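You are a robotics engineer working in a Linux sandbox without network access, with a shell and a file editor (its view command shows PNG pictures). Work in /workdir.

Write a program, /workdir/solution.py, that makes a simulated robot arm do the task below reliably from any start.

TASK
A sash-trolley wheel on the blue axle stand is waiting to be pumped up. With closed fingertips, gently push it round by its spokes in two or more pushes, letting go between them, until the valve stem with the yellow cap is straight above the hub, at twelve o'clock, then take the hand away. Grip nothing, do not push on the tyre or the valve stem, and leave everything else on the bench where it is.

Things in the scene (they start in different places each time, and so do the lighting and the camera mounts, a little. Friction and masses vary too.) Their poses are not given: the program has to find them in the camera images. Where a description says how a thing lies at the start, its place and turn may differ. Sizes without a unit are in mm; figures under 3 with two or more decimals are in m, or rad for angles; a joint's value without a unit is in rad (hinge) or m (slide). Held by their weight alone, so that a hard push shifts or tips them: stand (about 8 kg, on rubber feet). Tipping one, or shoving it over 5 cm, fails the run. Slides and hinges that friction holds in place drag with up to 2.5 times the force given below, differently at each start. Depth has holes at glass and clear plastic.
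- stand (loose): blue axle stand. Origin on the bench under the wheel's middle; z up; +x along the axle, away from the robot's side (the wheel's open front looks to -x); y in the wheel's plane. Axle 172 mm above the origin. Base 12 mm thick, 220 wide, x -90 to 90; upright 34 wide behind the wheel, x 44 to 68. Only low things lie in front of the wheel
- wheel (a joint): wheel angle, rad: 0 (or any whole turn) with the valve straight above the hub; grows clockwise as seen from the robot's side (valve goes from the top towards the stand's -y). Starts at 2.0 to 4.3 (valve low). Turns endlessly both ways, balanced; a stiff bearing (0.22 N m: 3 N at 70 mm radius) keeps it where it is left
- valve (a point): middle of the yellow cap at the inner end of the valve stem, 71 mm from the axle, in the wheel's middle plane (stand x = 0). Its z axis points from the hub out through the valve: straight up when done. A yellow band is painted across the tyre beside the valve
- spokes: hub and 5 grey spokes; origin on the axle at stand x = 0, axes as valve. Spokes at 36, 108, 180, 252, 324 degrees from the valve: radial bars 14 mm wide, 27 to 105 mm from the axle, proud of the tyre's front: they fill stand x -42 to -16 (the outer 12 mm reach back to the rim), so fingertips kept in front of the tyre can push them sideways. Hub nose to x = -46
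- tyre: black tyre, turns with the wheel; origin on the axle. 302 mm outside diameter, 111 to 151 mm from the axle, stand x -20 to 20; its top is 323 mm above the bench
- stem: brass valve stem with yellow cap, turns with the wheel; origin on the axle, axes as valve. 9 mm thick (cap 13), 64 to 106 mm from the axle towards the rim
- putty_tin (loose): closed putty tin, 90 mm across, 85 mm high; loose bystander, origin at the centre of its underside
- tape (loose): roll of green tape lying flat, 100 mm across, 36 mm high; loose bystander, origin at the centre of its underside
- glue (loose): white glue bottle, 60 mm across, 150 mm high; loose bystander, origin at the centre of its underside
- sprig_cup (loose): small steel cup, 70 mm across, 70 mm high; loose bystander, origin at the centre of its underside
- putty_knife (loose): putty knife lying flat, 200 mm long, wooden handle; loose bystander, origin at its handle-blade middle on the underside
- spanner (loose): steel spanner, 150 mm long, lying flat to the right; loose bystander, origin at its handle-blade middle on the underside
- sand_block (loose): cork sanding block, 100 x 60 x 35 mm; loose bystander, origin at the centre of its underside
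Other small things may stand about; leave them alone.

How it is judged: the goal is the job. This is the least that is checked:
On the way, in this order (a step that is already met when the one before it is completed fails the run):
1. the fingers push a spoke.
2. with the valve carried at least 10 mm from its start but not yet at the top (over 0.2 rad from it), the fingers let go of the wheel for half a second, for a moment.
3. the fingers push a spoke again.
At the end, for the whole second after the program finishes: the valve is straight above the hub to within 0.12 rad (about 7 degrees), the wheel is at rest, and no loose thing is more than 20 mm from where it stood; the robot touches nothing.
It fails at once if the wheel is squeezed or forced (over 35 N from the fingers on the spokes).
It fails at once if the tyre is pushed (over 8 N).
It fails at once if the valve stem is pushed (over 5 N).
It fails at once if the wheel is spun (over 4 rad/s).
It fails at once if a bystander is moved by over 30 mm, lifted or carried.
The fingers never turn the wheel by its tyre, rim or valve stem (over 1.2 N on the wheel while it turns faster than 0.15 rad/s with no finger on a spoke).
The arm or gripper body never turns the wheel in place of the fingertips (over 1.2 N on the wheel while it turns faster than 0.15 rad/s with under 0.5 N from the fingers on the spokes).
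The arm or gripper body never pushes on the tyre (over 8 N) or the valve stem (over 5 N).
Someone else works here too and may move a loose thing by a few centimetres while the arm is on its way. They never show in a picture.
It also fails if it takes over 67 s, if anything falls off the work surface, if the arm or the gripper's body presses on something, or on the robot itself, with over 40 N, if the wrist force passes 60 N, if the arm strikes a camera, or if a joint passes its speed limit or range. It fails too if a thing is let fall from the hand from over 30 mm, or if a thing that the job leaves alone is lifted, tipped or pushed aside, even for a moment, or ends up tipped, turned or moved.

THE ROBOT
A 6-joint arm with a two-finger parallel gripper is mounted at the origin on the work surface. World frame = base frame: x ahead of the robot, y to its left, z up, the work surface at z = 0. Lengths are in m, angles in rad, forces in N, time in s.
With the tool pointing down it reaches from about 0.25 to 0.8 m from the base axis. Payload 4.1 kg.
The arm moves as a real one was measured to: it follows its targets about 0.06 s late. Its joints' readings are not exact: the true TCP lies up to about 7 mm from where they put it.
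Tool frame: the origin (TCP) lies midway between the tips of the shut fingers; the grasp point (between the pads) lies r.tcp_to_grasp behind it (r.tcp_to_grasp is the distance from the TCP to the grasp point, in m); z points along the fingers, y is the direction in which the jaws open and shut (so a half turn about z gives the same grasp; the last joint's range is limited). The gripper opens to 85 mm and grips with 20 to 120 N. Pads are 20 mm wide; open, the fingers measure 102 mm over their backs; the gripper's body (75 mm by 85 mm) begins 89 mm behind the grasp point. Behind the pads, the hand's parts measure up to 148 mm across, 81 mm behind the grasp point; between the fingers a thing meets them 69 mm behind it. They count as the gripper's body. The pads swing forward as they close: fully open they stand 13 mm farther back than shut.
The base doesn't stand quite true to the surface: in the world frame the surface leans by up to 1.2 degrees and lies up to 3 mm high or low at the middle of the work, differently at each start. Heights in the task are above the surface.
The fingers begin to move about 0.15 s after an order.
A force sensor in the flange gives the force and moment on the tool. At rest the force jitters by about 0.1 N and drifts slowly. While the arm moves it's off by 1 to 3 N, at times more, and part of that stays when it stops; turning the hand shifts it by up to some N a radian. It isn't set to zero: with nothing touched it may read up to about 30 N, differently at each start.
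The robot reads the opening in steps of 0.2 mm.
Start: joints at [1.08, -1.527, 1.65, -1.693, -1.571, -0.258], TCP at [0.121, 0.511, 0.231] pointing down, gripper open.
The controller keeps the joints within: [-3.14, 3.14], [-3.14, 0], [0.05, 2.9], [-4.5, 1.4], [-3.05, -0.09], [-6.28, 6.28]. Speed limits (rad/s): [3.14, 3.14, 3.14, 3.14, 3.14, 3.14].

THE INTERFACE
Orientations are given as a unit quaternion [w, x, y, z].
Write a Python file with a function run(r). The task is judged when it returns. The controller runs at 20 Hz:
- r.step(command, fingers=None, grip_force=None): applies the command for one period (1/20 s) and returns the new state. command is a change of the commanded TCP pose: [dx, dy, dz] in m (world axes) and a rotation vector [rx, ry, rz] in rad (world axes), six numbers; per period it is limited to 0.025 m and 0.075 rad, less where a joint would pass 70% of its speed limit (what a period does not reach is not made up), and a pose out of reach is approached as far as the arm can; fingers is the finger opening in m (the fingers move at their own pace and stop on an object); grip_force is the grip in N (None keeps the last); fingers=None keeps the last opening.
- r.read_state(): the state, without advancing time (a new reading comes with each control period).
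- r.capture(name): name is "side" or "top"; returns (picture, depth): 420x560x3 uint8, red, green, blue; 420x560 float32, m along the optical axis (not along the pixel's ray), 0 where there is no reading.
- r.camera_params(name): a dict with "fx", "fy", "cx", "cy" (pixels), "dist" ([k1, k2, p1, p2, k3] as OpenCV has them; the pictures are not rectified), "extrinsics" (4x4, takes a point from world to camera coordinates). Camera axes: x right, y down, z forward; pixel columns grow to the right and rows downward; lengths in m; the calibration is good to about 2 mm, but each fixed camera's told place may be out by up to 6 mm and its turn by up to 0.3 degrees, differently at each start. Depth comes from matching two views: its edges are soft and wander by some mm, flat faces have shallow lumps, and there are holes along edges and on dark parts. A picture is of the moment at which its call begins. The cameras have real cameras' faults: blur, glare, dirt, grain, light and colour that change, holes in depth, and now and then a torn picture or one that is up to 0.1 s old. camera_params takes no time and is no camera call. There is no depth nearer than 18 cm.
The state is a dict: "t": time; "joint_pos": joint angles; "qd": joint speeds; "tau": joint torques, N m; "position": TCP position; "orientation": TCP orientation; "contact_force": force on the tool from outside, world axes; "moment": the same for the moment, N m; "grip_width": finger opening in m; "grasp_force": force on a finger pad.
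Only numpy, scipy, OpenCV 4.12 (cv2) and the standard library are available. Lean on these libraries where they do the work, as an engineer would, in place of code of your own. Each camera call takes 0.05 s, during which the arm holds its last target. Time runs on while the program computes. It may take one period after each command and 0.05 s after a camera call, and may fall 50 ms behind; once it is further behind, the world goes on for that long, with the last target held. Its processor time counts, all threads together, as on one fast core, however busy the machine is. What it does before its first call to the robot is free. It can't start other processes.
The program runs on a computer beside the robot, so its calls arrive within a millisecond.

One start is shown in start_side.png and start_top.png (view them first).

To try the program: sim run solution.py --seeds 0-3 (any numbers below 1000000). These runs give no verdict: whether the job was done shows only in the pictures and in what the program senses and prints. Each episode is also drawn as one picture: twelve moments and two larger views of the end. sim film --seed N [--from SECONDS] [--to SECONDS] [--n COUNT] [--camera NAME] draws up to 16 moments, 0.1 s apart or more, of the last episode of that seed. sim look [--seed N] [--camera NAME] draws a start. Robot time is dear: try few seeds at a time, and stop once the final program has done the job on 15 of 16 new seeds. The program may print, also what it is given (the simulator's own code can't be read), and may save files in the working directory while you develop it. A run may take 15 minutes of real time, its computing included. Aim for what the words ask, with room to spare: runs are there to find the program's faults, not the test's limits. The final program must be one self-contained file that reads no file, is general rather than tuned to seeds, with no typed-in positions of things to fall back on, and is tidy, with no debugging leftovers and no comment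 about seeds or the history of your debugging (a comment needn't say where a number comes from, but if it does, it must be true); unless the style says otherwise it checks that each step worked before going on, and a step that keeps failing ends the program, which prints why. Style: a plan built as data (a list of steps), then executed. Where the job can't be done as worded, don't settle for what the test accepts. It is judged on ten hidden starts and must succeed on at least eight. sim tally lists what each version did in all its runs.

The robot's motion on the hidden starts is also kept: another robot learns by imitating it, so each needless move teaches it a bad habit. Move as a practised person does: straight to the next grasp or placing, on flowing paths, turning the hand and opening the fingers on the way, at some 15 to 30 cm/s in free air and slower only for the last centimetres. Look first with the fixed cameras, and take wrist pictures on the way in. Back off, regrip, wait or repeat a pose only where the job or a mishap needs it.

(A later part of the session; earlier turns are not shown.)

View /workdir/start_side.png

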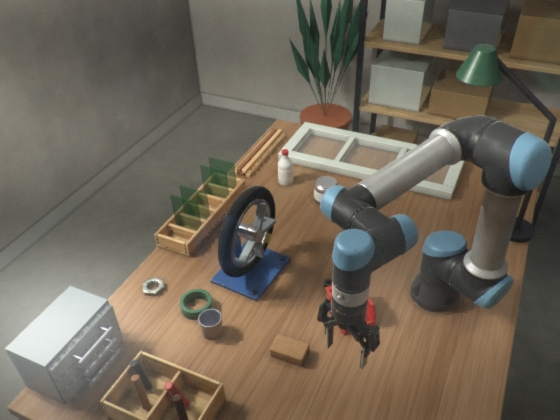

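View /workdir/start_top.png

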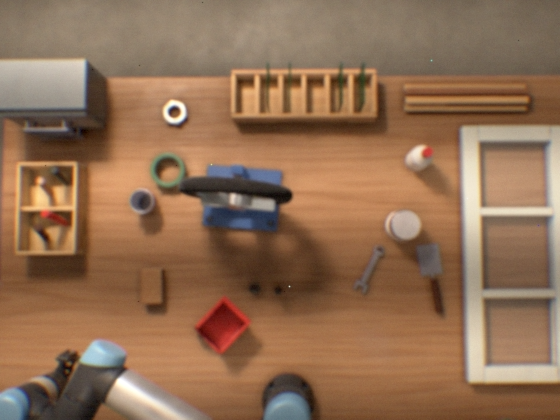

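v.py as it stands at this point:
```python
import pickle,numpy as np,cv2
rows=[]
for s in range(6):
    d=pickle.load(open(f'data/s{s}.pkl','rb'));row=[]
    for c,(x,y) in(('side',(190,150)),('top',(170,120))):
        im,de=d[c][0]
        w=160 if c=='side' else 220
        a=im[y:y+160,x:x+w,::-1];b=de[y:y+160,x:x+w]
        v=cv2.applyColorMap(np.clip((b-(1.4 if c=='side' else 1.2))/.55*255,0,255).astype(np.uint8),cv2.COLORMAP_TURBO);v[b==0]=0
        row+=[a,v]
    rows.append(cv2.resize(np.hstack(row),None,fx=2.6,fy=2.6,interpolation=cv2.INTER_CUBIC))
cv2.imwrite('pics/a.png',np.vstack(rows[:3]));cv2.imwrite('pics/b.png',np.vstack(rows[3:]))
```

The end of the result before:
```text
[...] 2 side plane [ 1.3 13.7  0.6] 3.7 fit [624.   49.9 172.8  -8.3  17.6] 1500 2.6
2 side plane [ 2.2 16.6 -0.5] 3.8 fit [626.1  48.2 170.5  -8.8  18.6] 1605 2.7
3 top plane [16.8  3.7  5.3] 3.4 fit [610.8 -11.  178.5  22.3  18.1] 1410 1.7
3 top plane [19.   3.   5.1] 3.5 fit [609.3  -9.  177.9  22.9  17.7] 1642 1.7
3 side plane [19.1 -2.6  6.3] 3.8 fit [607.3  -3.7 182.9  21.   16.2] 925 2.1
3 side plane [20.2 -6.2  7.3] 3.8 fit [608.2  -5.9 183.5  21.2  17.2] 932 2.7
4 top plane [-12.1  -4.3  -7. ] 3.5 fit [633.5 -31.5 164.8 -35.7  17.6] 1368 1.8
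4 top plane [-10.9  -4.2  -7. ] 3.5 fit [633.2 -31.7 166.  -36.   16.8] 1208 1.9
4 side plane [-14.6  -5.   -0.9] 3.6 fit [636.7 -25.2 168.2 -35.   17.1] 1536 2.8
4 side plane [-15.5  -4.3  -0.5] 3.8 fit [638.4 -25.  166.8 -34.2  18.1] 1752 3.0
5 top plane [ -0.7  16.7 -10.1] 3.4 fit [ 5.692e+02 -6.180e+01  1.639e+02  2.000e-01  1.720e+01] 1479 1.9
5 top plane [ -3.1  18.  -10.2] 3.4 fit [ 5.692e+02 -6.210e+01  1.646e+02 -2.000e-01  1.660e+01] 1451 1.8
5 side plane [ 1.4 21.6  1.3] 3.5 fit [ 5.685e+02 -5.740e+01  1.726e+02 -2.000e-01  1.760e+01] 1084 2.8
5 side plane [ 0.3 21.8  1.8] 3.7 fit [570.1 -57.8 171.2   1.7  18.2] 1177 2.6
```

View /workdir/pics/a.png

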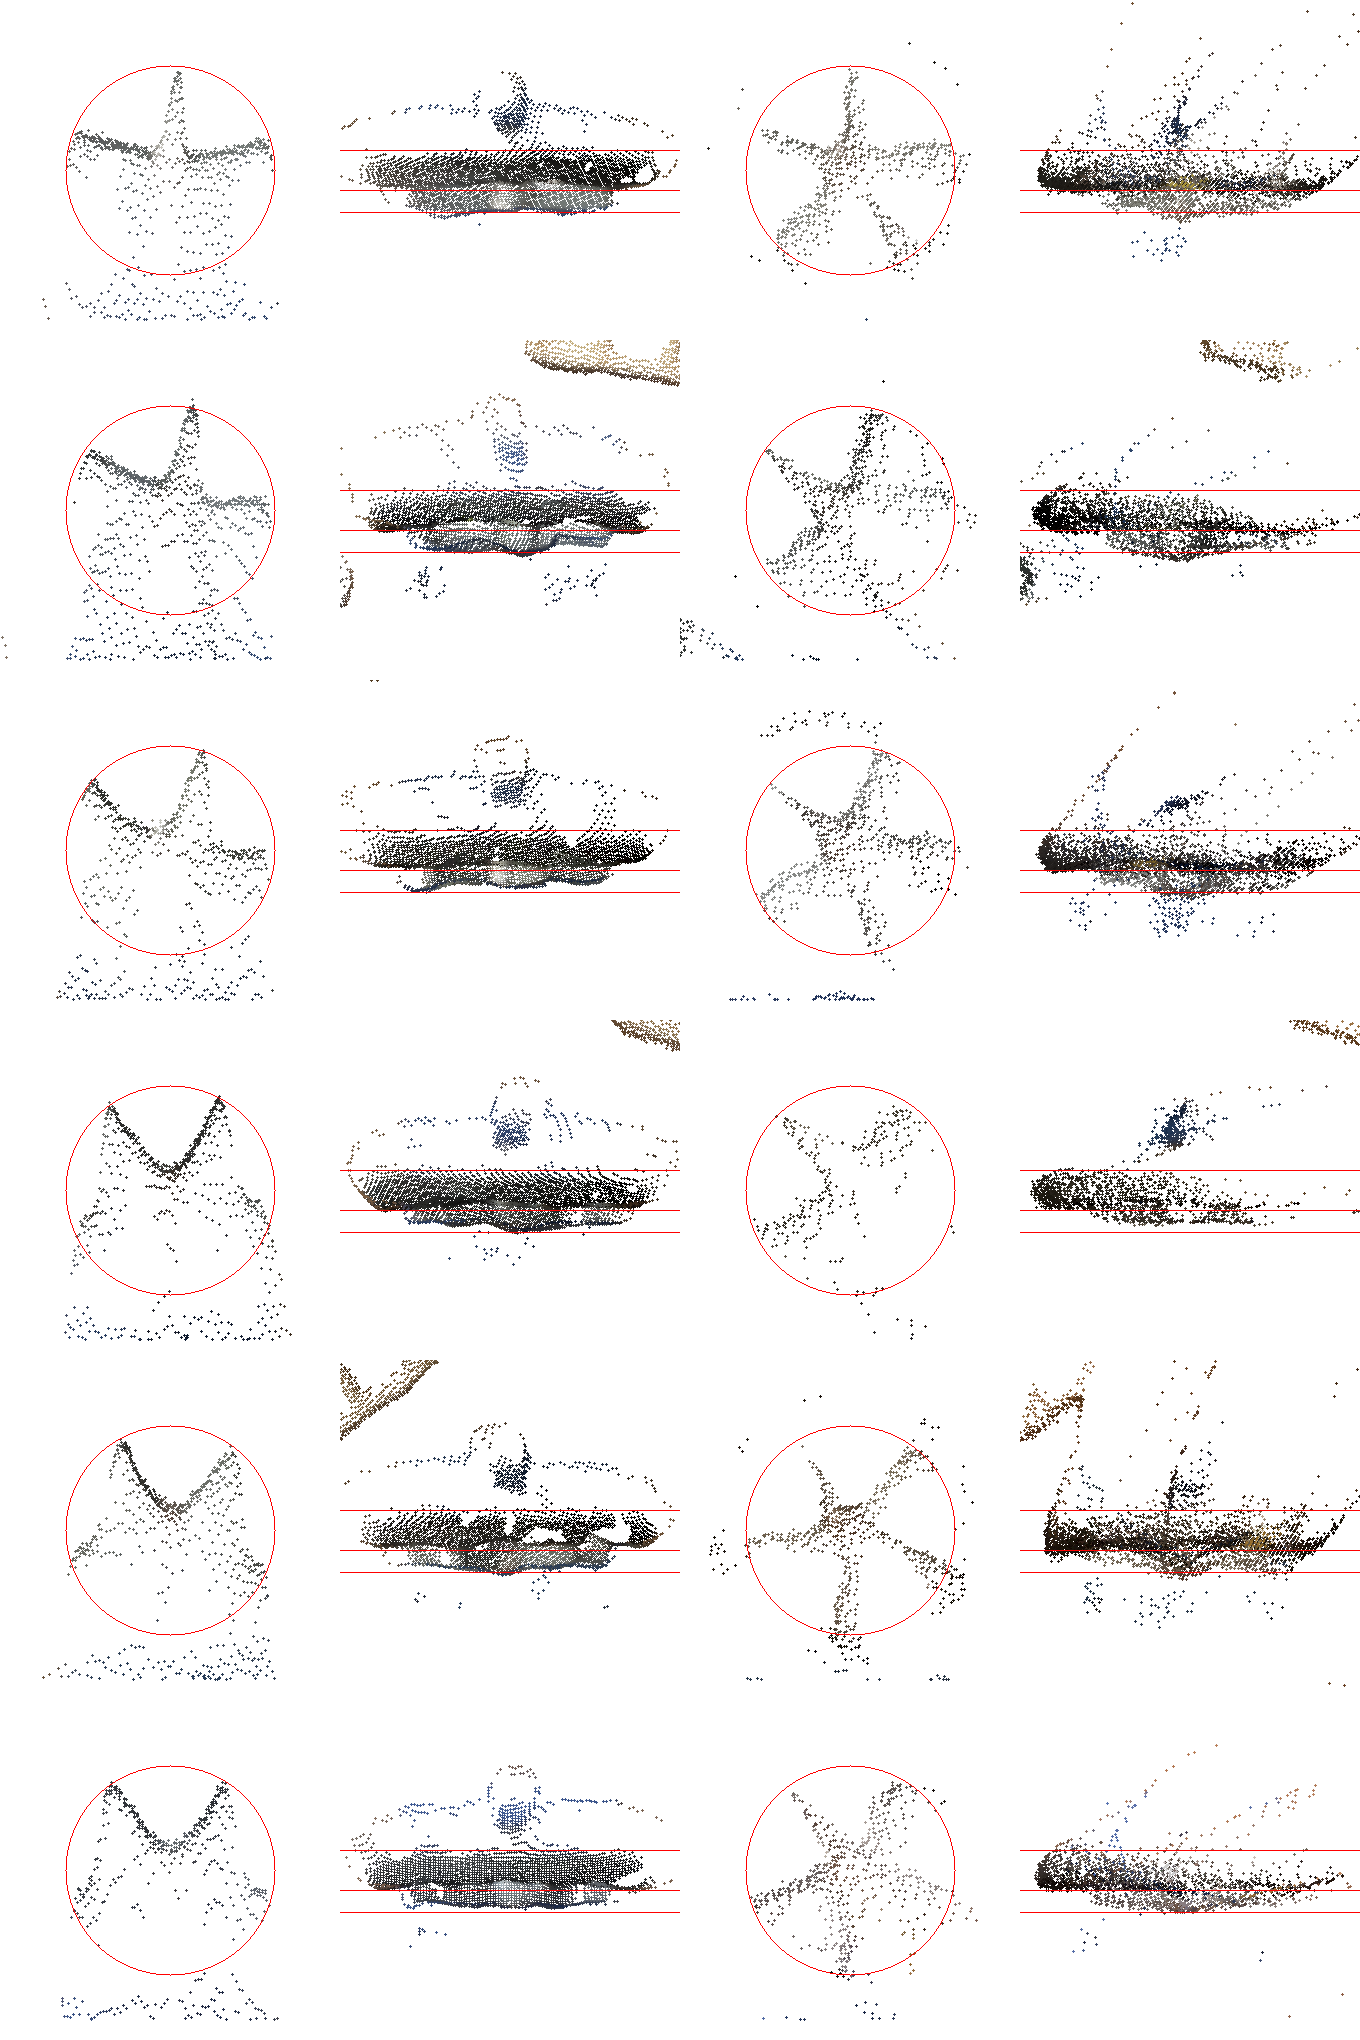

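```bash
cd /workdir; cat > solution.py <<'E'
"""Push a wheel round by its spokes until its valve stands at twelve o'clock.

The fixed cameras give the wheel's pose (a torus fitted to the depth), the phase of
the spokes (depth) and the gap that holds the valve (the yellow band). From these a
list of steps is planned: push the spoke opposite the valve most of the way, let go,
push the next spoke the rest, withdraw. Each step checks its result; after a failed
check the wheel is surveyed again and the rest of the job is planned anew.

The wheel frame has its origin on the hub, x along the axle away from the robot and
z up. Angles round the axle run clockwise from the top, as the robot sees them.
"""
from dataclasses import dataclass

import cv2
import numpy as np
from scipy.optimize import least_squares
from scipy.spatial.transform import Rotation

# Wheel and fingers (m, rad)
AXLE_HEIGHT = 0.172
TYRE_RADIUS = 0.131
TUBE_RADIUS = 0.020
TUBE_RADIUS_IN_DEPTH = 0.018    # soft depth edges make the tyre look thinner
SPOKE_PITCH = 2 * np.pi / 5
SPOKE_HALF_WIDTH = 0.007
SPOKE_FRONT, SPOKE_BACK = -0.042, -0.016
HUB_RADIUS, SPOKE_END = 0.027, 0.105
VALVE_START = (2.0, 4.3)
PADS = np.array([(x, y, z) for x in (-0.010, 0.010) for y in (-0.0085, 0.0085)
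                 for z in np.linspace(-0.036, 0, 37)])    # edges of the shut pads

# Pushes (m, rad)
PUSH_RADIUS = 0.076
PUSH_X = -0.024                 # TCP between the spokes
CLEAR_X = -0.070                # TCP passing in front of the spokes
GLANCE_X = -0.100               # last look before the fingers go in
APPROACH_X = -0.150
RUN_UP = 0.25                   # the fingers go in this far behind the spoke
LAST_PUSH = np.radians(50)
LONGEST_PUSH = np.radians(135)
TOOL_DOWN, TOOL_ASIDE = np.radians(36), np.radians(14)
WITHDRAWAL = 0.13
GOAL_TOLERANCE = 0.065
PUSH_TOLERANCE = 0.3

# Motion (m/s, m/s^2, rad/s, N, s)
PERIOD = 0.05
FREE_SPEED, NEAR_SPEED, TOUCH_SPEED, PUSH_SPEED = 0.28, 0.12, 0.04, 0.09
FREE_ACCEL, PUSH_ACCEL = 0.7, 0.2
TURN_SPEED = 1.2
BUMP_FORCE, JAM_FORCE = 12.0, 20.0
MAX_FAILURES = 4
LAST_START_TIME = 52.0


class StepFailed(Exception):
    """A step's check showed that it did not work."""


def wrap(angle, period=2 * np.pi):
    return (angle + period / 2) % period - period / 2


def unit(v):
    return v / np.linalg.norm(v, axis=-1, keepdims=True)


def radial(angle):
    """Wheel-frame direction from the axle towards the given angle."""
    return np.stack([np.zeros_like(angle), -np.sin(angle), np.cos(angle)], axis=-1)


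def polar(local):
    """Wheel-frame points as (x, radius, angle)."""
    x, y, z = np.moveaxis(local, -1, 0)
    return x, np.hypot(y, z), np.arctan2(-y, z)


def tube_distance(local):
    """Distance of wheel-frame points from the tyre's centre line."""
    return np.hypot(local[..., 0], np.hypot(local[..., 1], local[..., 2]) - TYRE_RADIUS)


class Frame:
    """The wheel frame: hub position, heading of the axle and the bench's normal."""

    def __init__(self, hub, yaw, up):
        self.hub, self.yaw, self.up = hub, yaw, up
        y = unit(np.cross(up, [np.cos(yaw), np.sin(yaw), 0.0]))
        self.axes = np.column_stack([np.cross(y, up), y, up])

    def local(self, points):
        return (points - self.hub) @ self.axes

    def world(self, local):
        return local @ self.axes.T + self.hub


# ---------------------------------------------------------------- perception

class Camera:
    def __init__(self, r, name):
        self.r, self.name = r, name
        p = r.camera_params(name)
        self.matrix = np.array([[p["fx"], 0, p["cx"]], [0, p["fy"], p["cy"]], [0, 0, 1]])
        self.dist = np.asarray(p["dist"], float)
        extrinsics = np.asarray(p["extrinsics"], float)
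        self.rotation, self.shift = extrinsics[:3, :3], extrinsics[:3, 3]
        self.centre = -self.shift @ self.rotation
        pixels = np.dstack(np.meshgrid(np.arange(560.0), np.arange(420.0)))
        ideal = cv2.undistortPoints(pixels.reshape(-1, 1, 2), self.matrix, self.dist)
        self.rays = cv2.convertPointsToHomogeneous(ideal).reshape(420, 560, 3) @ self.rotation

    def project(self, points):
        pixels, _ = cv2.projectPoints(points @ self.rotation.T + self.shift, np.zeros(3),
                                      np.zeros(3), self.matrix, self.dist)
        return pixels.astype(np.float32)

    def look(self, arm, steady=False, around=None):
        """Take a view, without the hand's points.

        `steady` takes the median of three pictures; `around` keeps only the part of the
        point cloud that can show a wheel with its hub there.
        """
        picture, depth = self.r.capture(self.name)
        if steady:
            shots = zip((picture, depth), self.r.capture(self.name), self.r.capture(self.name))
            picture, depth = (np.clip(a, np.minimum(b, c), np.maximum(b, c)) for a, b, c in shots)
        window = np.s_[:, :]
        if around is not None:
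            u, v = self.project(around[None]).ravel().astype(int)
            half = int(0.19 * self.matrix[0, 0] / np.linalg.norm(around - self.centre))
            window = np.s_[max(v - half, 0):v + half, max(u - half, 0):u + half]
        valid = depth[window] > 0
        points = self.centre + self.rays[window][valid] * depth[window][valid][:, None]
        return View(self, picture, depth, points[~arm.covers(points)])


@dataclass
class View:
    camera: Camera
    picture: np.ndarray
    depth: np.ndarray
    points: np.ndarray

    def sample(self, points):
        """Colour at world points, and how far in front of them the depth lies (nan: hole)."""
        pixels = self.camera.project(points)
        colour = cv2.remap(self.picture, pixels, None, cv2.INTER_LINEAR)[:, 0].astype(float)
        depth = cv2.remap(self.depth, pixels, None, cv2.INTER_NEAREST)[:, 0]
        expected = (points - self.camera.centre) @ self.camera.rotation[2]
        return colour, np.where(depth > 0, expected - depth, np.nan)


def fit_bench(view):
    """The bench as (a, b, c) of z = a x + b y + c."""
    points = view.points[::40]
    points = points[(np.abs(points[:, 2]) < 0.03) & (np.hypot(*points[:, :2].T) < 0.85)]
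    if len(points) < 100:
        raise StepFailed("the bench is not in view")
    terms = np.column_stack([points[:, :2], np.ones(len(points))])
    return least_squares(lambda c: terms @ c - points[:, 2], np.zeros(3),
                         loss="cauchy", f_scale=0.005).x


def tyre_support(view, frame):
    """Number of depth points that lie on the tyre."""
    return np.sum(np.abs(tube_distance(frame.local(view.points)) - TUBE_RADIUS_IN_DEPTH) < 0.006)


def fit_tyre(view, frame, gates=(0.035,)):
    """Refine a wheel frame on the points within each gate of the tyre's centre line in turn."""
    for gate in gates:
        local = frame.local(view.points)
        local = local[(tube_distance(local) < gate) & (local[:, 2] > -0.125)]
        local = local[polar(local)[1] > SPOKE_END + 0.01]
        if len(local) < 100:
            break

        def misfit(change):
            moved = local - change[:3]
            moved[:, :2] += change[3] * moved[:, [1, 0]] * [1, -1]
            return tube_distance(moved) - TUBE_RADIUS_IN_DEPTH

        change = least_squares(misfit, np.zeros(4), loss="cauchy", f_scale=0.004, ftol=1e-4).x
        frame = Frame(frame.world(change[:3]), frame.yaw + change[3], frame.up)
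    return frame


def stands_on_blue(view, frame):
    """Whether the stand's blue base shows under a wheel with this frame."""
    base = np.mgrid[-0.08:0.08:9j, -0.1:0.1:9j, 0:1].reshape(3, -1).T + [0, 0, 0.012 - AXLE_HEIGHT]
    colour, _ = view.sample(frame.world(base))
    return np.mean(colour[:, 2] > 1.25 * colour[:, 0]) > 0.15


def find_wheel(view):
    """Search the view from above for a tyre's crown over a blue base."""
    bench = fit_bench(view)
    up = unit(np.array([-bench[0], -bench[1], 1.0]))
    height = view.points[:, 2] - view.points[:, :2] @ bench[:2] - bench[2]
    raised = View(view.camera, view.picture, view.depth, view.points[height > 0.1])
    crown = view.points[(height > 0.24) & (height < 0.34)]
    if len(crown) < 100:
        raise StepFailed("nothing as tall as the wheel is in view")
    cells = ((crown[:, :2] - crown[:, :2].min(axis=0)) / 0.01).astype(int)
    grid = np.zeros(cells.max(axis=0) + 1, np.uint8)
    grid[tuple(cells.T)] = 1
    count, labels = cv2.connectedComponents(cv2.dilate(grid, np.ones((4, 4), np.uint8)))
    best, best_support = None, 250
    for label in range(1, count):
        blob = crown[labels[tuple(cells.T)] == label, :2]
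        if len(blob) < 100:
            continue
        middle = blob.mean(axis=0)
        axle = np.linalg.eigh(np.cov(blob.T))[1][:, 0]
        axle *= np.sign(axle @ middle)
        hub = np.append(middle, middle @ bench[:2] + bench[2] + AXLE_HEIGHT)
        frame = fit_tyre(raised, Frame(hub, np.arctan2(axle[1], axle[0]), up), (0.05, 0.035))
        support = tyre_support(raised, frame)
        if support > best_support and stands_on_blue(view, frame):
            best, best_support = frame, support
    if best is None:
        raise StepFailed("no wheel on a blue stand is in view")
    return best


def spoke_phase(sightings):
    """Angle of one of the five spokes, from (view, frame) pairs."""
    phases = np.linspace(0, SPOKE_PITCH, 96, endpoint=False)
    votes = np.zeros(len(phases))
    for view, frame in sightings:
        x, radius, angle = polar(frame.local(view.points))
        keep = (x > SPOKE_FRONT - 0.008) & (x < -0.022) & (radius > 0.04) & (radius < 0.1)
        radius, angle = radius[keep, None], angle[keep, None]
        offset = wrap(angle - phases, SPOKE_PITCH)
        # The points lie on the flank that is turned to the camera.
        _, slant, bearing = polar(unit(frame.local(view.camera.centre)))
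        flank = SPOKE_HALF_WIDTH * slant * np.sin(bearing - angle + offset)
        votes += np.exp(-0.5 * ((radius * offset - flank) / 0.006) ** 2).sum(axis=0)
    if votes.max() < 1.5 * np.median(votes) + 15:
        raise StepFailed("the spokes cannot be made out")
    return phases[np.argmax(votes)]


BAND_ANGLES = np.radians(np.arange(-180, 180, 2.0))


def tyre_colours(view, frame, phase):
    """Round the tyre, at BAND_ANGLES: the area in view, and the part of it that is yellow."""
    across = np.linspace(0, 2 * np.pi, 16, endpoint=False)[:, None]
    outward = radial(BAND_ANGLES)[:, None]
    normals = np.cos(across) * outward + np.sin(across) * [1, 0, 0]
    surface = TYRE_RADIUS * outward + TUBE_RADIUS * normals
    sight = unit(frame.local(view.camera.centre) - surface)
    area = np.sum(normals * sight, axis=-1)
    facing = (area > 0.3) & (np.cos(across.T) > -0.5)    # the rim covers the inner side
    rows, surface, sight, area = np.nonzero(facing)[0], surface[facing], sight[facing], area[facing]

    rays = surface[:, None] + np.arange(0.01, 0.3, 0.01)[:, None] * sight[:, None]
    x, radius, angle = polar(rays)
    in_spoke = radius * np.abs(wrap(angle - phase, SPOKE_PITCH)) < SPOKE_HALF_WIDTH
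    in_spoke &= (x > SPOKE_FRONT) & (x < SPOKE_BACK) & (radius < SPOKE_END)
    in_hub = (radius < HUB_RADIUS) & (np.abs(x) < -SPOKE_FRONT)
    hidden = np.any(in_spoke | in_hub | (tube_distance(rays) < TUBE_RADIUS), axis=1)

    colour, in_front = view.sample(frame.world(surface))
    area = area * ~(hidden | (in_front > 0.05))
    low, high = colour[:, :2].min(axis=1), colour[:, :2].max(axis=1)
    yellow = np.interp((2 * low - high - colour[:, 2]) / (high + 30), [0.14, 0.26], [0, 1])
    return (np.bincount(rows, area, len(BAND_ANGLES)),
            np.bincount(rows, area * yellow, len(BAND_ANGLES)))


class Wheel:
    """What is known of the wheel: its frame, and the angle of the valve."""

    def __init__(self, r, arm):
        self.arm = arm
        self.top, self.side = Camera(r, "top"), Camera(r, "side")
        self.top_frame = self.side_frame = None    # each camera has its own calibration error
        self.frame = None
        self.support = 0
        self.gaps = None        # angles of the five gaps between the spokes
        self.evidence = None    # for each gap, that the valve is in it

    @property
    def valve(self):
        return wrap(self.gaps[np.argmax(self.evidence)])

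    def survey(self):
        """Find the wheel from scratch and read its angle; tell whether the band was seen."""
        top = self.top.look(self.arm, steady=True)
        frame = self.top_frame = find_wheel(top)
        self.support = tyre_support(top, frame)
        side = self.side.look(self.arm, steady=True, around=frame.hub)
        self.side_frame = fit_tyre(side, frame, (0.045, 0.035))
        if np.linalg.norm(self.side_frame.hub - frame.hub) > 0.03:
            self.side_frame = frame
        self.frame = Frame((frame.hub + self.side_frame.hub) / 2, frame.yaw, frame.up)
        return self._read_angle(top, side)

    def measure(self):
        """Read the wheel's angle again; tell whether the band was seen."""
        return self._read_angle(*(camera.look(self.arm, around=self.frame.hub)
                                  for camera in (self.top, self.side)))

    def is_in_place(self):
        """Whether the stand is still where it was surveyed; a second picture settles doubt."""
        for _ in range(2):
            view = self.top.look(self.arm, around=self.frame.hub)
            now = fit_tyre(view, self.top_frame)
            if (np.linalg.norm((now.hub - self.top_frame.hub)[:2]) < 0.005
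                    and abs(now.yaw - self.top_frame.yaw) < 0.05
                    and tyre_support(view, now) > 0.6 * self.support):
                return True
        return False

    def _read_angle(self, top, side):
        sightings = [(top, self.top_frame), (side, self.side_frame)]
        phase = spoke_phase(sightings)
        if self.gaps is None:
            self.gaps = phase + SPOKE_PITCH * (np.arange(5) + 0.5)
            outside = self.gaps - np.clip(self.gaps, *VALVE_START)
            self.evidence = -np.minimum((outside / 0.1) ** 2, 4)
        self.gaps += wrap(phase + SPOKE_PITCH / 2 - self.gaps[0], SPOKE_PITCH)

        # Yellow beside a gap speaks for it; tyre in plain view without yellow speaks against it.
        offsets = wrap(BAND_ANGLES - self.gaps[:, None])
        beside = np.abs(offsets) < 0.13
        colours = [tyre_colours(view, frame, phase) for view, frame in sightings]
        found = np.zeros(5)
        for seen, yellow in colours:
            found += (10 * beside @ yellow - 1.5 * beside @ seen) / (beside @ seen + 4)
        self.evidence += found
        gap = np.argmax(self.evidence)

        # On the crown, the band seen from above gives the angle more finely than the spokes.
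        seen, yellow = colours[0]
        near = np.abs(offsets[gap]) < 0.3
        if abs(self.valve) < 1.1 and seen[near].min() > 0.5 and yellow[near].sum() > 5:
            self.gaps += np.average(offsets[gap, near], weights=(yellow[near] / seen[near]))
        return found[gap] > 1


# -------------------------------------------------------------------- motion

def rounded(corners, cuts):
    """Dense path through corners; each inner one is rounded from its cut's distance."""
    u = np.linspace(0, 1, 40)[:, None]
    knots = [corners[0]]
    for corner, after, cut, next_cut in zip(corners[1:], corners[2:], cuts, [*cuts[1:], 0]):
        back, ahead = knots[-1] - corner, after - corner
        back = back * min(cut / (np.linalg.norm(back) + 1e-9), 1)
        ahead = ahead * min(cut / (np.linalg.norm(ahead) + 1e-9), cut / (cut + next_cut))
        knots.extend(corner + (1 - u) ** 2 * back + u ** 2 * ahead)
    knots = np.array([*knots, corners[-1]])
    along = path_length(knots)
    even = np.linspace(0, along[-1], int(along[-1] / 0.002) + 3)
    return np.column_stack([np.interp(even, along, axis) for axis in knots.T])


def path_length(path):
    return np.append(0, np.cumsum(np.linalg.norm(np.diff(path, axis=0), axis=1)))


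def schedule(path, speed, accel):
    """Fractional index into the path for each period, from rest to rest, within the limits."""
    gaps = np.diff(path_length(path)) + 1e-9
    headings = np.diff(path, axis=0) / gaps[:, None]
    bend = np.linalg.norm(np.diff(headings, axis=0), axis=1) / gaps[1:]
    speed = np.minimum(speed, np.pad(np.sqrt(1.5 * FREE_ACCEL / (bend + 1e-6)), 1))
    gain = 2 * np.broadcast_to(accel, len(path))[1:] * gaps
    for i in range(len(gaps)):
        speed[i + 1] = min(speed[i + 1], np.sqrt(speed[i] ** 2 + gain[i]))
    for i in reversed(range(len(gaps))):
        speed[i] = min(speed[i], np.sqrt(speed[i + 1] ** 2 + gain[i]))
    times = np.append(0, np.cumsum(2 * gaps / (speed[1:] + speed[:-1])))
    ticks = np.linspace(0, times[-1], int(times[-1] / PERIOD) + 2)[1:]
    return np.interp(ticks, times, np.arange(len(path)))


class Arm:
    """Keeps the commanded TCP pose and moves it along paths, with the fingers shut."""

    def __init__(self, r):
        self.r = r
        self.resync()

    def resync(self):
        self.position, self.rotation = self.pose()

    def pose(self):
        state = self.r.read_state()
        return np.array(state["position"]), Rotation.from_quat(np.roll(state["orientation"], -1))

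    def force(self):
        return np.array(self.r.read_state()["contact_force"])

    def covers(self, points):
        """Which world points lie in a cone round the hand."""
        position, rotation = self.pose()
        offsets = points - position
        behind = offsets @ rotation.apply([0, 0, -1])
        aside_squared = np.einsum("ij,ij->i", offsets, offsets) - behind ** 2
        radius = np.minimum(0.025 + 0.55 * behind, 0.09)
        return (behind > -0.012) & (aside_squared < radius ** 2)

    def hold(self, periods):
        for _ in range(periods):
            self.r.step(np.zeros(6), fingers=0.0)

    def follow(self, path, speed, accel, rotation=None, turned_by=-1):
        """Move along the path, reaching `rotation` at index `turned_by`.

        Yields the fractional index that was commanded, after each period.
        """
        start = self.rotation
        turn = np.zeros(3) if rotation is None else (rotation * start.inv()).as_rotvec()
        along = path_length(path)
        share = np.minimum(along / max(along[turned_by], 1e-3), 1)
        share = share * (1 + share - share ** 2)
        turn_per_metre = np.linalg.norm(turn) * np.gradient(share, along)
        speed = np.minimum(speed, TURN_SPEED / np.maximum(turn_per_metre, 1e-6))
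        table = np.column_stack([path, share])
        for index in schedule(path, speed, accel):
            row = np.array([np.interp(index, np.arange(len(path)), column) for column in table.T])
            target = Rotation.from_rotvec(row[3] * turn) * start
            twist = (target * self.rotation.inv()).as_rotvec()
            self.r.step(np.append(row[:3] - self.position, twist), fingers=0.0)
            self.position, self.rotation = row[:3], target
            yield index


def tool_axes(sense):
    """Tool axes in the wheel frame for pushing clockwise (+1) or anticlockwise (-1).

    The fingers lean into the push, so that their tips meet the spoke and the wrist
    stays high; the wide side of the hand lies parallel to the wheel.
    """
    z = np.array([np.cos(TOOL_DOWN) * np.cos(TOOL_ASIDE),
                  -sense * np.cos(TOOL_DOWN) * np.sin(TOOL_ASIDE), -np.sin(TOOL_DOWN)])
    y = unit(np.cross(z, [1, 0, 0]))
    return np.column_stack([np.cross(y, z), y, z])


def touch_point(spoke, sense):
    """Wheel-frame TCP at which the pads lie against the spoke at this angle."""
    ahead = radial(spoke + sense * np.pi / 2)
    pads = PADS @ tool_axes(sense).T
    reach = np.max(pads[pads[:, 0] + PUSH_X > SPOKE_FRONT] @ ahead)
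    return PUSH_RADIUS * radial(spoke) - (SPOKE_HALF_WIDTH + reach) * ahead + [PUSH_X, 0, 0]


# ---------------------------------------------------------------------- plan

class Job:
    """The state that the steps share."""

    def __init__(self, r):
        self.arm = Arm(r)
        self.wheel = Wheel(r, self.arm)
        self.has_turned = False       # a push has been seen to turn the wheel
        self.overrun = {}             # by sense: angle reached minus angle aimed at
        self.relief = np.zeros(3)     # world move that takes the pads off the spoke

    def way_out(self):
        """World corners from the TCP to in front of the spokes, and their cuts."""
        arm, frame = self.arm, self.wheel.frame
        depth = frame.local(arm.position)[0] - CLEAR_X
        if depth < 0.005:
            return [arm.position], []
        pointing = arm.rotation.apply([0, 0, 1])
        back = -pointing * depth / max(pointing @ frame.axes[:, 0], 0.5)
        free = arm.position + self.relief
        return [arm.position, free + 0.1 * back, free + back], [0.006, 0.016]


@dataclass
class Push:
    """Reach behind a spoke and carry it round until the valve is at `goal`."""
    sense: int      # +1 clockwise, -1 anticlockwise
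    spoke: float    # angle of the spoke from the valve
    goal: float

    def execute(self, job):
        wheel = job.wheel
        start = self.goal - self.sense * (self.sense * (self.goal - wheel.valve) % (2 * np.pi))
        aim = self.goal - job.overrun.get(self.sense, 0.0)
        self.sweep(job, start - job.overrun.get(self.sense, 0.0), aim)
        wheel.measure()
        job.has_turned |= abs(wrap(wheel.valve - start)) > PUSH_TOLERANCE
        if abs(wrap(wheel.valve - self.goal)) > PUSH_TOLERANCE:
            raise StepFailed(f"the valve came to {wheel.valve:.2f} rad, not {self.goal:.2f}")
        job.overrun[self.sense] = wrap(wheel.valve - aim)

    def way_in(self, job, spoke):
        """World path from the TCP to the spoke's flank, and whether it comes from afar."""
        frame = job.wheel.frame
        entry = touch_point(spoke - self.sense * RUN_UP, self.sense)
        corners, cuts = job.way_out()
        from_afar = frame.local(job.arm.position)[0] < GLANCE_X
        gate = frame.world(np.array([APPROACH_X, *entry[1:]]))
        if np.linalg.norm(job.arm.position - frame.hub) > 0.3:
            corners, cuts, from_afar = [job.arm.position, gate + 0.03 * frame.up], [0.2], True
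        corners += [frame.world(np.array([CLEAR_X, *entry[1:]])), frame.world(entry),
                    frame.world(touch_point(spoke, self.sense))]
        return rounded(corners, cuts + [0.02, 0.012]), from_afar

    def sweep(self, job, start, end):
        """One flowing motion in to the spoke and round, for the valve from `start` to `end`."""
        arm, wheel, frame = job.arm, job.wheel, job.wheel.frame
        angles = self.spoke + np.linspace(start, end, 80)
        reach, from_afar = self.way_in(job, angles[0])
        arc = frame.world(np.array([touch_point(a, self.sense) for a in angles[1:]]))
        path, touch = np.vstack([reach, arc]), len(reach) - 1
        to_touch = path_length(reach)[-1] - path_length(path)
        speed = np.select([to_touch > 0.055, to_touch > 0.008, to_touch > -0.008],
                          [FREE_SPEED, NEAR_SPEED, TOUCH_SPEED], PUSH_SPEED)
        accel = np.where(to_touch > 0, FREE_ACCEL, PUSH_ACCEL)
        entering, touching = np.argmax(to_touch < 0.055), np.argmax(to_touch < 0.008)
        glance = np.max(np.nonzero(frame.local(reach)[:, 0] < GLANCE_X)) if from_afar else np.inf
        rotation = Rotation.from_matrix(frame.axes @ tool_axes(self.sense))

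        gaps = wheel.gaps
        for index in arm.follow(path, speed, accel, rotation, entering):
            if index >= glance:
                glance = np.inf
                if not wheel.is_in_place():
                    raise StepFailed("the stand has been moved")
            if index >= entering:
                spoke = np.interp(index - touch, np.arange(len(angles)), angles)
                wheel.gaps = gaps + spoke - angles[0]
                job.relief = -0.006 * frame.axes @ radial(spoke + self.sense * np.pi / 2)
            load = arm.load(free=index < entering)
            if load > (JAM_FORCE if index > touching else BUMP_FORCE):
                raise StepFailed(f"the hand met {load:.0f} N")


@dataclass
class Withdraw:
    """Take the fingers off the spoke and draw them back along their own line."""
    distance: float

    def execute(self, job):
        arm, frame = job.arm, job.wheel.frame
        if frame is None or np.linalg.norm(arm.position - frame.hub) > 0.3:
            return
        corners, cuts = job.way_out()
        if not cuts:
            return
        corners[-1] = corners[-2] + arm.rotation.apply([0, 0, -self.distance])
        for _ in arm.follow(rounded(corners, cuts[:-1]), FREE_SPEED, FREE_ACCEL):
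            pass
        if frame.local(arm.pose()[0])[0] > SPOKE_FRONT - 0.02:
            raise StepFailed("the hand has not come clear of the wheel")


@dataclass
class Confirm:
    """See that the yellow band is at the top."""
    tolerance: float

    def execute(self, job):
        if not job.wheel.survey():
            raise StepFailed("the yellow band is not in view")
        if abs(job.wheel.valve) > self.tolerance:
            raise StepFailed(f"the valve is {job.wheel.valve:.2f} rad from the top")


def make_plan(job):
    """The steps that bring the valve to the top by the shorter way.

    Both spokes work on the side of the wheel that goes down, and the fingers follow
    neither of them in the valve's gap.
    """
    valve = job.wheel.valve
    sense = -1 if valve > 0 else 1
    plan = []
    if abs(valve) > (LONGEST_PUSH if job.has_turned else LAST_PUSH + PUSH_TOLERANCE):
        plan.append(Push(sense, spoke=sense * 2.5 * SPOKE_PITCH, goal=-sense * LAST_PUSH))
    if abs(valve) > GOAL_TOLERANCE:
        plan.append(Push(sense, spoke=sense * 1.5 * SPOKE_PITCH, goal=0.0))
    return plan + [Withdraw(WITHDRAWAL), Confirm(GOAL_TOLERANCE)]


def run(r):
    job = Job(r)
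    for _ in range(MAX_FAILURES):
        try:
            Withdraw(0.07).execute(job)
            job.wheel.survey()
            for step in make_plan(job):
                step.execute(job)
        except StepFailed as failure:
            print(f"Step failed: {failure}.")
            if r.read_state()["t"] > LAST_START_TIME:
                break
        else:
            print(f"Done: the valve is {job.wheel.valve:+.3f} rad from the top.")
            return
    print("Giving up: the steps above keep failing.")
    Withdraw(WITHDRAWAL).execute(job)
E
python3 - <<'E'
s=open('solution.py').read()
s=s.replace('''        self.resync()

    def resync(self):
        self.position, self.rotation = self.pose()
''','''        self.position, self.rotation = self.pose()
        self.force_zero = np.array(r.read_state()["contact_force"])
''').replace('''    def force(self):
        return np.array(self.r.read_state()["contact_force"])
''','''    def load(self, free):
        """Size of the force on the hand; in free air the zero follows the sensor's drift."""
        force = self.r.read_state()["contact_force"] - self.force_zero
        if free:
            self.force_zero += 0.15 * force
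        return np.linalg.norm(force)
''').replace('''    def hold(self, periods):
        for _ in range(periods):
            self.r.step(np.zeros(6), fingers=0.0)

''','').replace('''            load = arm.load(free=index < entering)
            if load > (JAM_FORCE if index > touching else BUMP_FORCE):''','''            free = frame.local(arm.position)[0] < SPOKE_FRONT - 0.015
            load = arm.load(free)
            if load > (BUMP_FORCE if free or entering < index < touching else JAM_FORCE):''')
open('solution.py','w').write(s)
E
cat > off.py <<'E'
import pickle,numpy as np,cv2,time,solution as S
from scipy.spatial.transform import Rotation as Ro
from scipy.optimize import least_squares
np.set_printoptions(precision=2,suppress=True,linewidth=200)
def fk(q,L):
    T=np.diag([-1.,-1,1,1]);o=[]
    for t,d,a,al in zip(q,[.1625,0,0,.1333,.0997,.0996+L],[0,-.425,-.3922,0,0,0],np.array([1,0,0,1,-1,0])*np.pi/2):
        c,s,ca,sa=np.cos(t),np.sin(t),np.cos(al),np.sin(al)
        T=T@np.array([[c,-s*ca,s*sa,a*c],[s,c*ca,-c*sa,a*s],[0,sa,ca,d],[0,0,0,1]]);o.append(T)
    return o
class R:
    def __init__(s,d): s.d=d;s.k=0;s.st=dict(d['state']);s.log=[]
    def read_state(s): return s.st
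    def camera_params(s,n): return s.d[n+'_p']
    def capture(s,n): s.k+=1;return s.d[n][s.k%4]
    def step(s,c,fingers=None):
        s.st['position']=s.st['position']+c[:3];ro=Ro.from_rotvec(c[3:])*Ro.from_quat(np.roll(s.st['orientation'],-1));s.st['orientation']=np.roll(ro.as_quat(),1);s.log.append((s.st['position'],ro,c))
if __name__=='__main__':
  for s in range(6):
    r=R(pickle.load(open(f'data/s{s}.pkl','rb')));t=[time.process_time()]
    q=r.st['joint_pos'];L=fk(q,0)[-1][2,3]-r.st['position'][2]
    j=S.Job(r);t.append(time.process_time());w=j.wheel;b=w.survey();t.append(time.process_time())
    print(s,b,w.frame.hub*1e3,np.degrees([w.frame.yaw,w.valve]),w.evidence,L,fk(q,L)[-1][:3,3])
    for k in range(3): w.measure();t.append(time.process_time());print('  ',np.degrees(w.valve).round(1),end='')
    print(w.is_in_place());t.append(time.process_time());print('  ms',np.diff(t)*1e3)
    w.measure=lambda:1
    for st in S.make_plan(j)[:-1]: st.execute(j)
    Q=[];W=[]
    for p,ro,c in r.log:
        def f(q):
            T=fk(q,L)[-1];return np.r_[T[:3,3]-p,(Ro.from_matrix(T[:3,:3])*ro.inv()).as_rotvec()]
        q=least_squares(f,q).x;Q.append(q);W.append([fk(q,L)[i][2,3] for i in(2,3,4)])
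    Q=np.array(Q);print('  T',len(Q)/20,Q.min(0),Q.max(0),abs(np.diff(Q,axis=0)).max(0)*20,np.min(W,0))
  print(np.array([np.linalg.norm(l[2][:3])*2000 for l in r.log]).round())
E
OMP_NUM_THREADS=1 python3 off.py
```

```text
0 True [579.87 -20.51 168.78] [ -25.36 -176.25] [-6.5  -1.31  5.55 -3.94 -6.64] 0.20840158980119772 [0.12 0.51 0.23]
   -176.2   -177.0   -176.2True
  ms [52.75 56.2   7.26  6.7   6.69  4.31]
  T 9.0 [-0.18 -1.95  1.65 -3.49 -2.28 -1.83] [ 1.08 -1.42  2.52 -1.69 -1.57 -1.2 ] [0.59 0.87 0.53 1.   0.53 0.54] [0.24 0.24 0.32]
1 True [652.28 155.38 169.92] [   9.74 -165.75] [-6.06 -1.09  3.15 -5.28 -6.21] 0.20840158980119772 [0.12 0.51 0.23]
   -164.2   -165.8   -164.2True
  ms [43.62 43.68  6.74  6.19  6.29  3.74]
  T 8.7 [-0.12 -2.    1.65 -3.5  -1.84 -2.  ] [ 1.08 -1.3   2.42 -1.7  -1.53 -1.76] [0.61 0.95 0.57 0.84 0.29 0.14] [0.24 0.24 0.32]
2 False [624.87  45.15 173.87] [  -8.94 -160.5 ] [-6.25 -1.02  0.97 -5.29 -6.6 ] 0.20840158980119772 [0.12 0.51 0.23]
   -160.5   -160.5   -160.5True
  ms [36.91 41.92  7.1   6.28  6.28  4.35]
  T 8.8 [-0.19 -2.03  1.65 -3.55 -2.05 -1.84] [ 1.08 -1.36  2.49 -1.69 -1.57 -1.54] [0.62 0.97 0.56 0.9  0.4  0.3 ] [0.24 0.24 0.32]
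3 False [611.07  -7.85 180.17] [ 22.45 138.75] [-4.56  0.    0.   -5.45 -6.62] 0.20840158980119772 [0.12 0.51 0.23]
   138.7   138.7   138.7True
  ms [36.19 39.93  5.8   5.3   5.29  3.43]
  T 8.75 [-1.   -2.5   1.65 -2.86 -1.57 -2.98] [ 1.08 -1.53  2.45 -1.37 -0.61 -1.83] [1.77 0.94 0.76 2.13 0.86 1.27] [0.28 0.28 0.32]
4 False [634.97 -28.49 166.16] [-35.51 149.25] [-5.24  0.34 -1.21 -5.78 -6.66] 0.20840158980119772 [0.12 0.51 0.23]
   150.0   149.2   150.0True
  ms [30.71 41.83  6.49  6.04  5.85  3.51]
  T 8.8 [-0.13 -2.07  1.65 -3.44 -1.99 -1.83] [ 1.08 -1.22  2.38 -1.7  -1.57 -0.85] [0.52 0.72 0.67 0.68 0.25 0.52] [0.24 0.24 0.31]
5 False [568.85 -60.49 167.46] [  -0.43 -147.  ] [-5.32 -1.   -0.91 -5.71 -6.65] 0.20840158980119772 [0.12 0.51 0.23]
   -147.0   -146.2   -147.0True
  ms [31.59 40.23  6.16  5.84  5.62  3.9 ]
  T 8.9 [-0.98 -2.63  1.65 -3.56 -1.82 -2.45] [ 1.08 -1.48  2.64 -1.69 -0.99 -1.75] [1.63 1.53 0.66 1.58 1.   0.73] [0.24 0.24 0.31]
[ 3.  4.  9. 12. 15. 19. 22. 26. 28. 28. 28. 28. 28. 28. 28. 28. 28. 28. 28. 28. 28. 28. 28. 28. 28. 28. 28. 28. 28. 28. 28. 28. 28. 28. 28. 28. 28. 28. 28. 28. 28. 28. 28. 28. 28. 28. 28. 28. 28.
 28. 26. 25. 23. 22. 22. 18. 16. 13. 12. 12. 12. 12. 12. 10.  9.  7.  5.  4.  4.  4.  4.  4.  4.  4.  4.  5.  6.  7.  8.  9.  9.  9.  9.  9.  9.  9.  9.  9.  9.  9.  9.  9.  9.  9.  9.  9.  9.  9.
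  9.  8.  7.  6.  5.  4.  3.  2.  1.  1.  3.  4.  9. 12. 16. 19. 22. 20. 18. 18. 20. 23. 21. 18. 14. 12. 12. 12. 12. 12. 12. 11. 10.  9.  6.  4.  4.  4.  4.  4.  4.  4.  4.  5.  6.  6.  7.  8.  9.
  9.  9.  9.  9.  8.  7.  6.  5.  4.  3.  2.  1.  1.  3.  4.  9. 12. 16. 19. 23. 26. 28. 28. 26. 23. 19. 16. 12.  9.  4.  3.]
```

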